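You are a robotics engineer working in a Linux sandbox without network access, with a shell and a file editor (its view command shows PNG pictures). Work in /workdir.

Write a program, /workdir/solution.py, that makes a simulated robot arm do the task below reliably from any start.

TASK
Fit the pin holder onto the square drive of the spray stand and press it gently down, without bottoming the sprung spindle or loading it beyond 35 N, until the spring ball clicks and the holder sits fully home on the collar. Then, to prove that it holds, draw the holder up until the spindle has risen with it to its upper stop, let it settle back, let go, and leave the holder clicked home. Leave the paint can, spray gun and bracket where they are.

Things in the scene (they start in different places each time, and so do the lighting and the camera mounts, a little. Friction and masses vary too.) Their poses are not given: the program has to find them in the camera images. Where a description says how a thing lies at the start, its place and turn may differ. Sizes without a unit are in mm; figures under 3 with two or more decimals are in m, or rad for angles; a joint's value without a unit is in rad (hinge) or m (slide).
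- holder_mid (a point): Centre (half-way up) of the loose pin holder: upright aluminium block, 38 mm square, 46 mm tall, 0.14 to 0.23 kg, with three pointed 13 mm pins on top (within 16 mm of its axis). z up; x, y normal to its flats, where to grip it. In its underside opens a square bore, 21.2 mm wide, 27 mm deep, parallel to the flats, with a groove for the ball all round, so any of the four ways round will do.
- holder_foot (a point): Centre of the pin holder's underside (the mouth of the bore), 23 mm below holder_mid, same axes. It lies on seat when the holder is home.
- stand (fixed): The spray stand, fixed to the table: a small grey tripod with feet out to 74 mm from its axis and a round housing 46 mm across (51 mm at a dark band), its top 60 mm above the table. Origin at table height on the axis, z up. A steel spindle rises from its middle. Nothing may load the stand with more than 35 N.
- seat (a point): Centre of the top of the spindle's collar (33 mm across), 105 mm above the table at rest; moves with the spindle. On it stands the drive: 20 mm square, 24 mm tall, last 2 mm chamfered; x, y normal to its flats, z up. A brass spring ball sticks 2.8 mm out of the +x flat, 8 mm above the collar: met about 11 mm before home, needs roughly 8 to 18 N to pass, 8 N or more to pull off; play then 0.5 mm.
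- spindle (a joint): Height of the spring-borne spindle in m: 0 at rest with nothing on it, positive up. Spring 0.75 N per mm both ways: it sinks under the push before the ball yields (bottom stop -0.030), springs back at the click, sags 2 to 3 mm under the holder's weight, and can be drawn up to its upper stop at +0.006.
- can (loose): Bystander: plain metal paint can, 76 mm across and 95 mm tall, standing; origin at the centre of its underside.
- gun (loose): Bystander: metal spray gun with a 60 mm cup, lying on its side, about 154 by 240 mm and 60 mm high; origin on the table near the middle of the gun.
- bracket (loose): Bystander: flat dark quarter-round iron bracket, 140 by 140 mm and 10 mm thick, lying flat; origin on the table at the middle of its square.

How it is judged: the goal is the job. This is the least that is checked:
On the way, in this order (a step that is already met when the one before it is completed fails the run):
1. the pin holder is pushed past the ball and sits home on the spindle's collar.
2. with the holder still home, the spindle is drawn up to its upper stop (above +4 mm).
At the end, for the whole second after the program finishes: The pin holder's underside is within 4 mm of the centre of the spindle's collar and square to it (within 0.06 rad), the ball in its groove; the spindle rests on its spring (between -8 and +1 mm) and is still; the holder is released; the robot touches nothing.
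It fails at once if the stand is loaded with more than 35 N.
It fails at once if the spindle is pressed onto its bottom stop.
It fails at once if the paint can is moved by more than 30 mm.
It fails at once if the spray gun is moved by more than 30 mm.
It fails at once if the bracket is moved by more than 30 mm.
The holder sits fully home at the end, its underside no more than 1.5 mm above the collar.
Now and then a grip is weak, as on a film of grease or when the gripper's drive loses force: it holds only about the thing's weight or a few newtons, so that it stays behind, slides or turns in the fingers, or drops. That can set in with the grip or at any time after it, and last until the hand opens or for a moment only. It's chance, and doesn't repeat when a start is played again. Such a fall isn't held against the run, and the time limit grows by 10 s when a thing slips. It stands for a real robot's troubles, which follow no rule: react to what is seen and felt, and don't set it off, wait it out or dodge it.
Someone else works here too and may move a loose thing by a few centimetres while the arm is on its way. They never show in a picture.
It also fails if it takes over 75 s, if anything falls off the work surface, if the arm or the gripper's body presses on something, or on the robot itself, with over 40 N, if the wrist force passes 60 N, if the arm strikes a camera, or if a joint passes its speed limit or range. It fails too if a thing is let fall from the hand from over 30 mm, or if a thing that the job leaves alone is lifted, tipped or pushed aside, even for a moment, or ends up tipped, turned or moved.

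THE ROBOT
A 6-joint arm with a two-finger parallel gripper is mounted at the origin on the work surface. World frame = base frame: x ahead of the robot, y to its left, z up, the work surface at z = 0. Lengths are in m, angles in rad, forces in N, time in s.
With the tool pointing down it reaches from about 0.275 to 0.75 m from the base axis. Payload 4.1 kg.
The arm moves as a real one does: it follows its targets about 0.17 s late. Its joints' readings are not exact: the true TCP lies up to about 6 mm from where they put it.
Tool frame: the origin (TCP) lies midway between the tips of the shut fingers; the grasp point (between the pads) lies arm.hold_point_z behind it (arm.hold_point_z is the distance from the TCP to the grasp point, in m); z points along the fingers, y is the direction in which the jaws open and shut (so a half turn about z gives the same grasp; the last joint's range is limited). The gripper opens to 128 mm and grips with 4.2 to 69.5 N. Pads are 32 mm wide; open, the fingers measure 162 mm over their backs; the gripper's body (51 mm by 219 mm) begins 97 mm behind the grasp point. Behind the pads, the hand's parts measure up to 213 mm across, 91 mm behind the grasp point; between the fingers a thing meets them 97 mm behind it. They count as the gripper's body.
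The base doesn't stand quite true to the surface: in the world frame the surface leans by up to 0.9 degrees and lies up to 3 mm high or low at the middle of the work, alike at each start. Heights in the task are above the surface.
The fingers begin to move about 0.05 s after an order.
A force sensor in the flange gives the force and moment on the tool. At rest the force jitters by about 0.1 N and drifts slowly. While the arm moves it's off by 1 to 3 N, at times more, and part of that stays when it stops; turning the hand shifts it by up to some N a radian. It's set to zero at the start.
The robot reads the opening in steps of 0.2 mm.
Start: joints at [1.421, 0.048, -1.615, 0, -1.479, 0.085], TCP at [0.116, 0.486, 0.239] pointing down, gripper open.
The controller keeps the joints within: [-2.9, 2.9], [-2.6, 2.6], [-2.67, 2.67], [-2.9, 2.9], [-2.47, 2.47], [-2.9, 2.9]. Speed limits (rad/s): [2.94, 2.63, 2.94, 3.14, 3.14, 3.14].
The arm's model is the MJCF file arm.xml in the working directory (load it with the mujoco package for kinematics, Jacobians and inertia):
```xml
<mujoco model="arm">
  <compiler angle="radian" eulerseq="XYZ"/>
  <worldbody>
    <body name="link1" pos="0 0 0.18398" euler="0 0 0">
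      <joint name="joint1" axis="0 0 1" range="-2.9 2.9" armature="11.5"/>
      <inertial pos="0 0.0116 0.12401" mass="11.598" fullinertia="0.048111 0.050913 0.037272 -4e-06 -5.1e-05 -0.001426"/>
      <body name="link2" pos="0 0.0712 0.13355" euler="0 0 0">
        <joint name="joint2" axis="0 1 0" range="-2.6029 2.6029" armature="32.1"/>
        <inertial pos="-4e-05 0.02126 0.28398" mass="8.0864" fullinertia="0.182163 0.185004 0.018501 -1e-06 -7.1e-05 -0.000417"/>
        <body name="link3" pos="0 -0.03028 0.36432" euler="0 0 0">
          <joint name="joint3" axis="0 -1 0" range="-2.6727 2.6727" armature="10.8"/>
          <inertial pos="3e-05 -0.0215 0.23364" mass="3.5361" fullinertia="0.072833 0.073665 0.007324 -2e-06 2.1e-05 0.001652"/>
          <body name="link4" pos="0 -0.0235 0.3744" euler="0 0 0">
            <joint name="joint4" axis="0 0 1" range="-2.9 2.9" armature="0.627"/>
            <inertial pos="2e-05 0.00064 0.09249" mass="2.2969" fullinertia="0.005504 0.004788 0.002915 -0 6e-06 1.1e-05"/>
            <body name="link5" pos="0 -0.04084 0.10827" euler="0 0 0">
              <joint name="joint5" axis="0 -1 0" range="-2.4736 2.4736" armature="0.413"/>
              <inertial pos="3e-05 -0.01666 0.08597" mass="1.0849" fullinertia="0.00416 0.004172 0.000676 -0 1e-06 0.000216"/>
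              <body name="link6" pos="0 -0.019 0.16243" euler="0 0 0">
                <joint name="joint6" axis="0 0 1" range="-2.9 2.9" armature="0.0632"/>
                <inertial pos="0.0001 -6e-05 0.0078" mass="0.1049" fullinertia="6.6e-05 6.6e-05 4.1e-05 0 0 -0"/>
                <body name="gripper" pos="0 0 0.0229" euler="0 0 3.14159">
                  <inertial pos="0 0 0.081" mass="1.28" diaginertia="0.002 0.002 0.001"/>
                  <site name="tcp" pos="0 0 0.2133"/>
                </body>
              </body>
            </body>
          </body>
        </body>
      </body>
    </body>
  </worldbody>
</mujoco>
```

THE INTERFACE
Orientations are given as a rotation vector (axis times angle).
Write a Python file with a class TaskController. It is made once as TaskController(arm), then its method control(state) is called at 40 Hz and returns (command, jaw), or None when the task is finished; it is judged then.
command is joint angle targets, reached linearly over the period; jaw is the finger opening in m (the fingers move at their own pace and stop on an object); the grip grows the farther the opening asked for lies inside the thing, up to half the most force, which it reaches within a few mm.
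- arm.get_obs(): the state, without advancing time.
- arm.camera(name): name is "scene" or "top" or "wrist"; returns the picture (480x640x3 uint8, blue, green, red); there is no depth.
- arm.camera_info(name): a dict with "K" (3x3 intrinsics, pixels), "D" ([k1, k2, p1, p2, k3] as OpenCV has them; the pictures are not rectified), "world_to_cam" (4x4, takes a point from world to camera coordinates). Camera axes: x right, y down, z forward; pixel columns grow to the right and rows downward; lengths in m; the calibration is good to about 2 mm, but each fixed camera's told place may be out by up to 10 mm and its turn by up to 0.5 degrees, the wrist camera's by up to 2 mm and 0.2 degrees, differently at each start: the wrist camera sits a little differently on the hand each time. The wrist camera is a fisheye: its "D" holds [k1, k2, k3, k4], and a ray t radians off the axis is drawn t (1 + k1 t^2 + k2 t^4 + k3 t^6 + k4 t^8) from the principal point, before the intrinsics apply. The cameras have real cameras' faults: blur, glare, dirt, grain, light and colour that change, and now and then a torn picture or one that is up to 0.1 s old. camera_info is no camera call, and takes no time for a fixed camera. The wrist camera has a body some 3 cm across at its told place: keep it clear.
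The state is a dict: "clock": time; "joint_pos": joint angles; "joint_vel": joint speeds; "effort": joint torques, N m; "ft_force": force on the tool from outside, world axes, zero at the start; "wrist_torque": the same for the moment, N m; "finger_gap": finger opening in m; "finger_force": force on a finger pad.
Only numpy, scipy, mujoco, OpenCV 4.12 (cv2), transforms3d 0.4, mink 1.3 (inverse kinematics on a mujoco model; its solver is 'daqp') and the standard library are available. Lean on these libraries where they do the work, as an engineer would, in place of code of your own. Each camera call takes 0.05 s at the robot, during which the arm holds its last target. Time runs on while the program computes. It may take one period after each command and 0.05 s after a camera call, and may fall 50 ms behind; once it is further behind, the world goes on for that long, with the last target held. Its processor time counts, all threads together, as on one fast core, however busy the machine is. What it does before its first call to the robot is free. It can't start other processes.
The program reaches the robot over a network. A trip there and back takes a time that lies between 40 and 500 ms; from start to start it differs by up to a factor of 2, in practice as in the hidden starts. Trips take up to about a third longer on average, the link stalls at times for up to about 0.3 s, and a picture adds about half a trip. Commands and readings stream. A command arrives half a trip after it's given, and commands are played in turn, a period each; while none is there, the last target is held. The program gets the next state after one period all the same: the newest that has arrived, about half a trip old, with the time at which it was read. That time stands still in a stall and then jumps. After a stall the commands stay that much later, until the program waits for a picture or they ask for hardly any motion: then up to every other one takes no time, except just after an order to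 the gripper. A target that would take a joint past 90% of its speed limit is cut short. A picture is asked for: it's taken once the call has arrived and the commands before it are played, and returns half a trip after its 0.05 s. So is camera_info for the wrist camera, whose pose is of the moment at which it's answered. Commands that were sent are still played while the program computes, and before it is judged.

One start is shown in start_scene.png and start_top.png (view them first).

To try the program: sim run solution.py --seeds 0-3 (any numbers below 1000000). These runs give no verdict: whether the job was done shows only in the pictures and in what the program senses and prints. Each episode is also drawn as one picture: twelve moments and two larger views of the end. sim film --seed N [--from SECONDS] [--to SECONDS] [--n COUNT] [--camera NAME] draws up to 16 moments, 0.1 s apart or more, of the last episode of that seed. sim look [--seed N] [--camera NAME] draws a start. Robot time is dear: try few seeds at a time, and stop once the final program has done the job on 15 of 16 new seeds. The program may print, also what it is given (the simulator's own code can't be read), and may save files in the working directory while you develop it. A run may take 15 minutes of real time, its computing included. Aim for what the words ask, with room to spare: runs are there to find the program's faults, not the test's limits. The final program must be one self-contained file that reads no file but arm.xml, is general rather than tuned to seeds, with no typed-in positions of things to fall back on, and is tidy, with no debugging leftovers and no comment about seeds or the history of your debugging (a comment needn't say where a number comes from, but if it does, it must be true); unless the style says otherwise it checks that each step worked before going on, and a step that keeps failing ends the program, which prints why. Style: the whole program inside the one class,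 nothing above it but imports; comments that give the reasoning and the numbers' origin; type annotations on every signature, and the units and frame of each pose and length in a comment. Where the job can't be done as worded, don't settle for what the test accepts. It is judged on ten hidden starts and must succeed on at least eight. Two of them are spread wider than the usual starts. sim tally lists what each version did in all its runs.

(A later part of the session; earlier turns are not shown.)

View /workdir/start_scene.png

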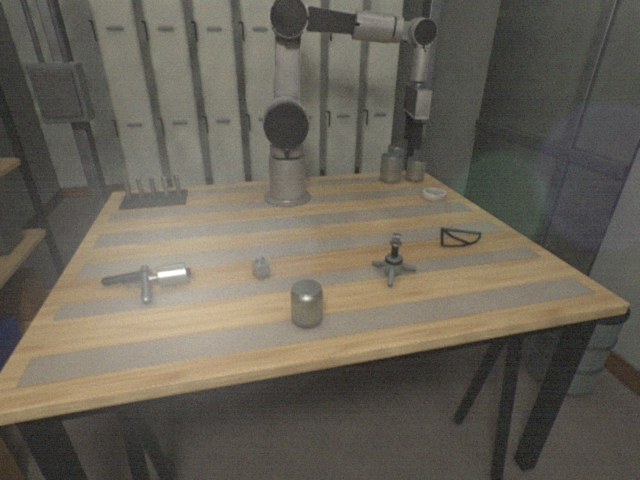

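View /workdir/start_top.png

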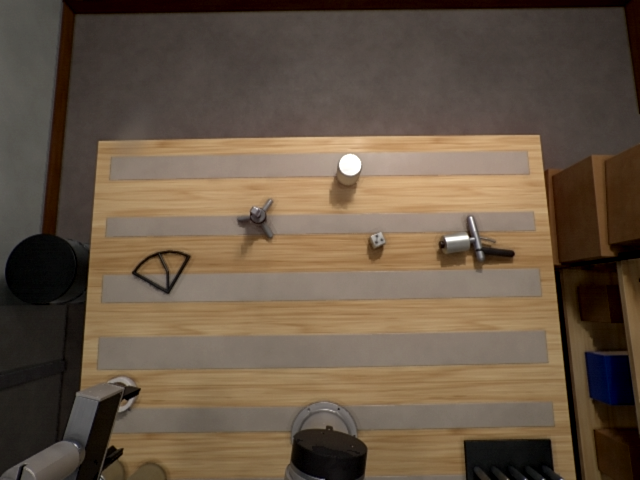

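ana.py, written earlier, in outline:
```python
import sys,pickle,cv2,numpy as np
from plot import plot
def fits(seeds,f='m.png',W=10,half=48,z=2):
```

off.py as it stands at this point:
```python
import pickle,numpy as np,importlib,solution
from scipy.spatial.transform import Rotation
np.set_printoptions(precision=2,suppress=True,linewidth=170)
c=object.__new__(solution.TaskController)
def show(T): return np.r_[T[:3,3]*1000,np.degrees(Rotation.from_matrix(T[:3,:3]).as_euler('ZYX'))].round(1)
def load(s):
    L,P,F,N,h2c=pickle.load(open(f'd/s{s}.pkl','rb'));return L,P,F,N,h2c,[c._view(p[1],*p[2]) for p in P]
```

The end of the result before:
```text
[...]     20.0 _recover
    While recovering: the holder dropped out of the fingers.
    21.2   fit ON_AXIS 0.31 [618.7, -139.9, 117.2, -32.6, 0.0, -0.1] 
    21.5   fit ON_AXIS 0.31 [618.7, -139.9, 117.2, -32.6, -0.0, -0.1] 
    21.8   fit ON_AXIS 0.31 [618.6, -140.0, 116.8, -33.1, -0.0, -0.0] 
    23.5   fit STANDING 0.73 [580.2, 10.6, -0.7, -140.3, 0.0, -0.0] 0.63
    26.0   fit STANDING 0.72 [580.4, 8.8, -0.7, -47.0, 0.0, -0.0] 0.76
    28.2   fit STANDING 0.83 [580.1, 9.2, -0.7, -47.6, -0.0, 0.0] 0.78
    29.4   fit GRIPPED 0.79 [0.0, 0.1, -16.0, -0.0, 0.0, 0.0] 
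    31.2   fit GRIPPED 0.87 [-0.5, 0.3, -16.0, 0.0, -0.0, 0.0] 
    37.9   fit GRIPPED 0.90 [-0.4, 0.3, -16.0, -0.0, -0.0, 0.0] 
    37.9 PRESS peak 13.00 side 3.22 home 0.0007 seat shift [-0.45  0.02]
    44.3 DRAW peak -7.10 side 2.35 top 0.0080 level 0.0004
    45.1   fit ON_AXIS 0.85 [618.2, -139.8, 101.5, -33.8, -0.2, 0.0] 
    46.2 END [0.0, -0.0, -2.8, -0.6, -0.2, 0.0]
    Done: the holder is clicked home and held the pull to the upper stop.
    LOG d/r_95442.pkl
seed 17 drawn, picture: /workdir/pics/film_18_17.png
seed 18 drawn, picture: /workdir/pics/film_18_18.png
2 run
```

```bash
cd /workdir; python -c "
import ana,pickle,cv2,numpy as np; ana.fits([15,17,18],W=9,z=2,half=52)
P=pickle.load(open('d/s17.pkl','rb'))[1];Q=pickle.load(open('d/s18.pkl','rb'))[1];print([(i,round(p[0],1)) for i,p in enumerate(P)])
cv2.imwrite('m2.png',np.vstack([np.hstack([P[11][1],P[13][1],P[14][1]]),np.hstack([Q[0][1],Q[4][1],Q[6][1]])]))"
```

View /workdir/m.png

View /workdir/m2.png

```text
[(0, 0.1), (1, 3.2), (2, 4.8), (3, 6.5), (4, 8.9), (5, 11.1), (6, 13.2), (7, 14.2), (8, 16.7), (9, 17.3), (10, 18.2), (11, 18.5), (12, 18.8), (13, 20.6), (14, 20.9), (15, 23.4), (16, 26.8), (17, 29.3), (18, 31.8), (19, 34.3), (20, 34.6), (21, 34.8), (22, 37.2), (23, 39.8), (24, 40.1), (25, 42.4), (26, 44.8), (27, 45.1)]
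```

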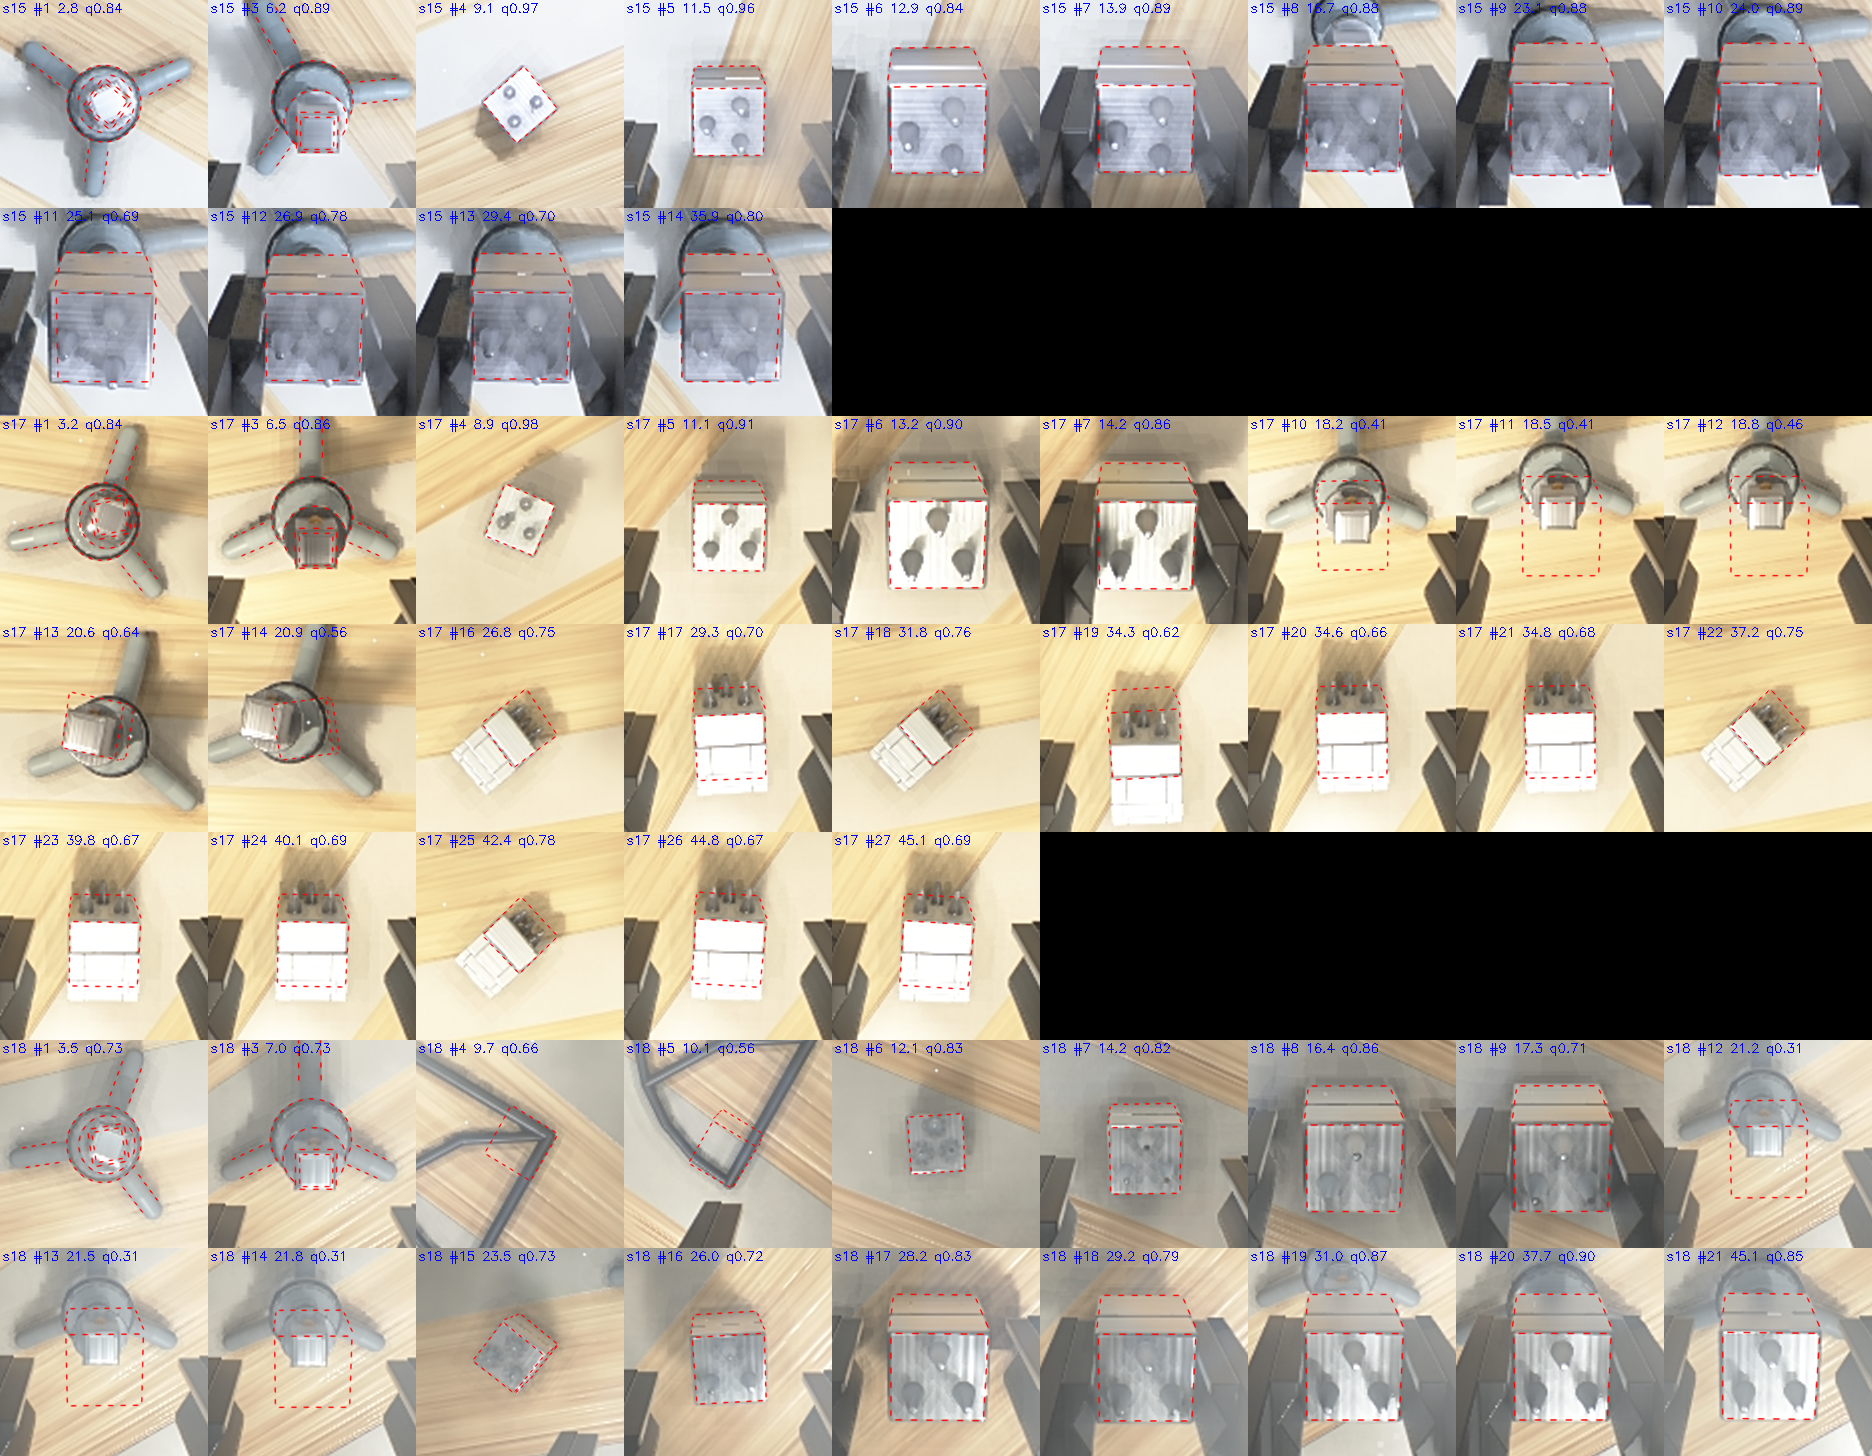

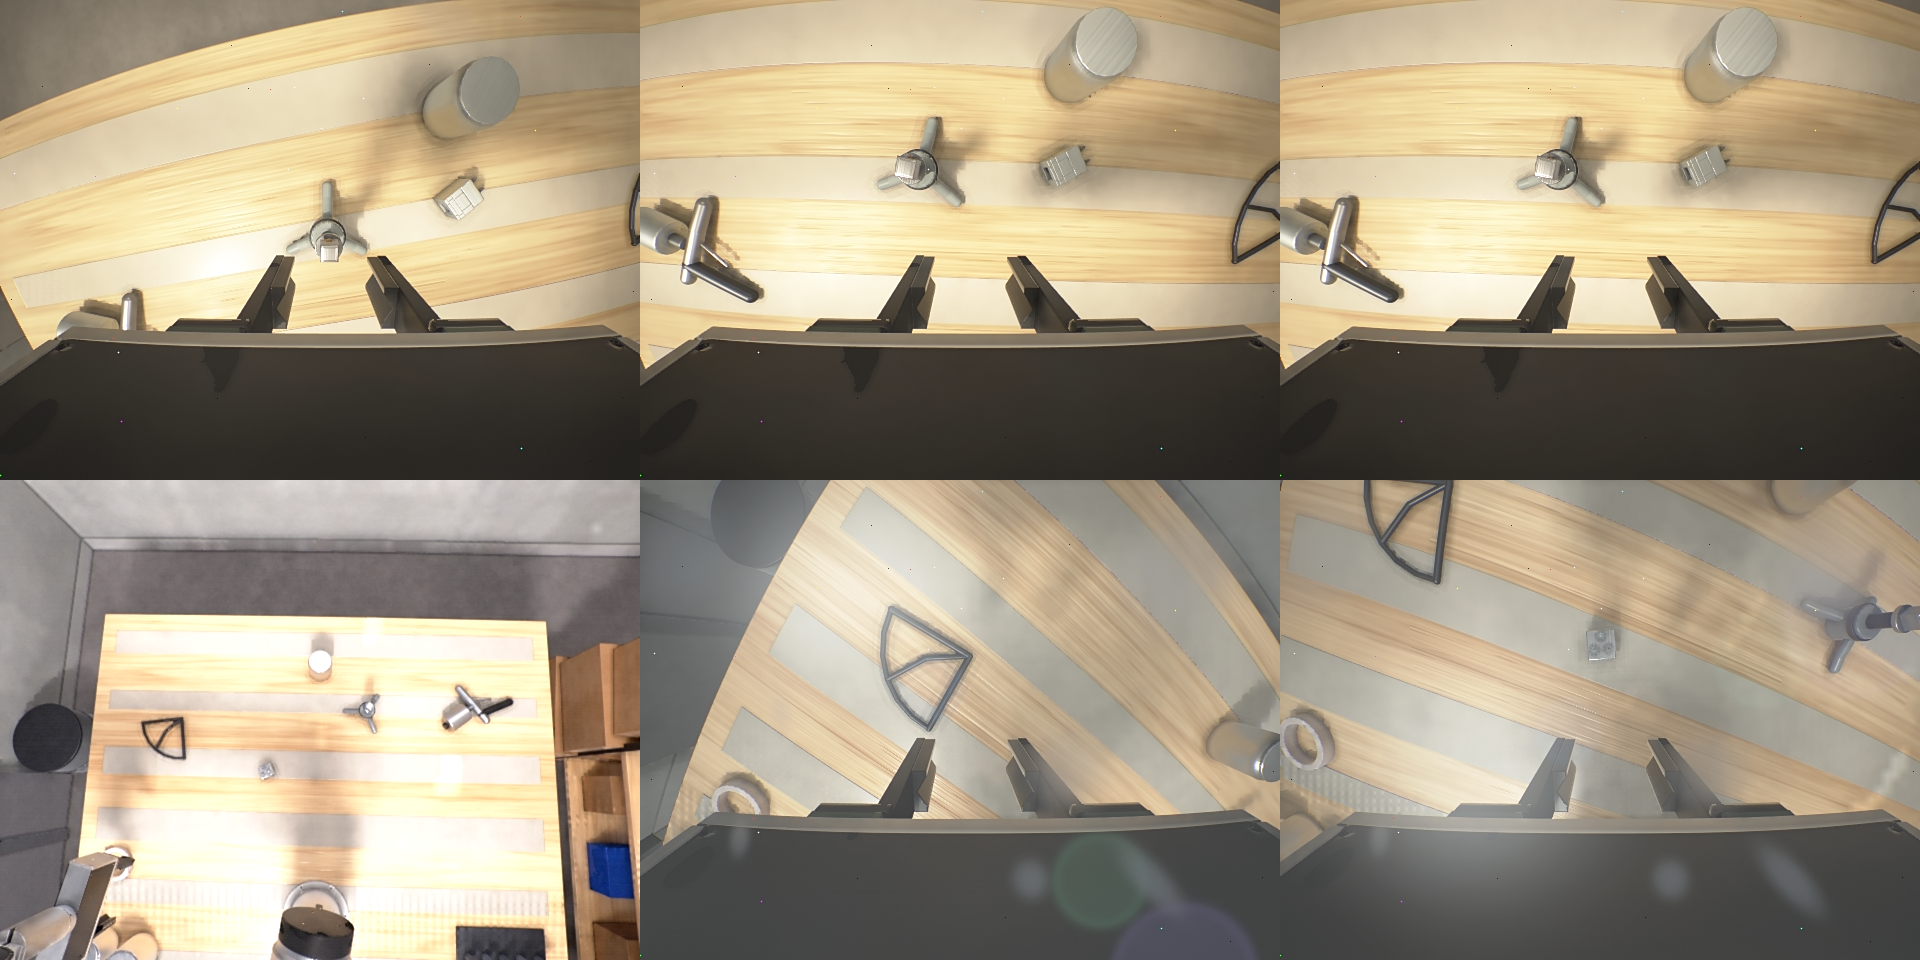

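```bash
cd /workdir; cat > t7.py <<'E'
from off import *
import cv2,solution
C=solution.TaskController
base=C._view
def mk(pct,add):
    def v(self,picture,lens,to_cam):
        p=cv2.GaussianBlur(picture.astype(np.float32),(0,0),.6)
        black=np.percentile(p[::4,::4].reshape(-1,3),pct,axis=0).astype('f4')
        b,g,r=cv2.split(np.maximum(p-black,0)+add)
        return self.View(cv2.merge([cv2.log(.2*b+.5*g+.3*r),cv2.log(r/b)]),lens['K'],lens['D'],to_cam)
    return v
FALSE={17:range(10,30),18:(4,5,12,13,14)}
for name,v in (('base',base),('2,25',mk(2,25)),('2,15',mk(2,15))):
    C._view=v;T=[];Fa=[];S=[];SF=[]
    for s in (7,9,12,14,15,17,18):
        L,P,F,N,h2c,W=load(s);F={f[0]:f for f in F}
        for i,f in F.items():
            if f[5]!='_holder_edges':continue
            q=c._fit([W[i]],c._holder_edges,f[3],C.STANDING)[1]
            if i in FALSE.get(s,()):Fa.append(q)
            else:
                T.append(q); Fa.append(c._fit([W[i]],c._holder_edges,f[3]@c._pose((0,.012,0)),C.STANDING)[1])
            if abs(P[i][3][2,3]-.18)<.002 and abs(f[3][2,3])<.005:
                (SF if i in FALSE.get(s,()) else S).append(c._search(W[i],c._holder_pattern(),c._turns(360,6),[f[3][:3,3]],.02)[0][0])
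    print(name,np.sort(T)[:12],np.median(T),'\n  false',np.sort(Fa)[::-1][:12],np.median(Fa),'\n  ',np.sort(S),np.sort(SF))
E
python t7.py
```

```text
base [0.66 0.72 0.74 0.75 0.77 0.78 0.78 0.79 0.79 0.79 0.81 0.82] 0.8617632687091827 
  false [0.77 0.76 0.75 0.74 0.71 0.7  0.69 0.69 0.68 0.67 0.67 0.67] 0.5546570197847258 
   [0.56 0.64 0.64 0.66 0.72 0.72 0.76 0.8 ] [0.4  0.43 0.44 0.44 0.54 0.55 0.57 0.59]
2,25 [0.75 0.76 0.76 0.77 0.77 0.78 0.79 0.79 0.8  0.81 0.82 0.83] 0.8853105182449024 
  false [0.87 0.83 0.79 0.77 0.77 0.73 0.73 0.72 0.72 0.71 0.71 0.71] 0.6119527556519542 
   [0.6  0.67 0.68 0.69 0.72 0.74 0.78 0.81] [0.41 0.43 0.44 0.45 0.55 0.56 0.58 0.61]
2,15 [0.76 0.77 0.77 0.77 0.78 0.79 0.79 0.8  0.81 0.82 0.82 0.83] 0.8867017659876082 
  false [0.82 0.8  0.8  0.78 0.77 0.75 0.74 0.73 0.73 0.73 0.72 0.72] 0.6164282443674488 
   [0.61 0.67 0.68 0.69 0.72 0.74 0.79 0.81] [0.41 0.43 0.44 0.45 0.56 0.57 0.59 0.62]
```

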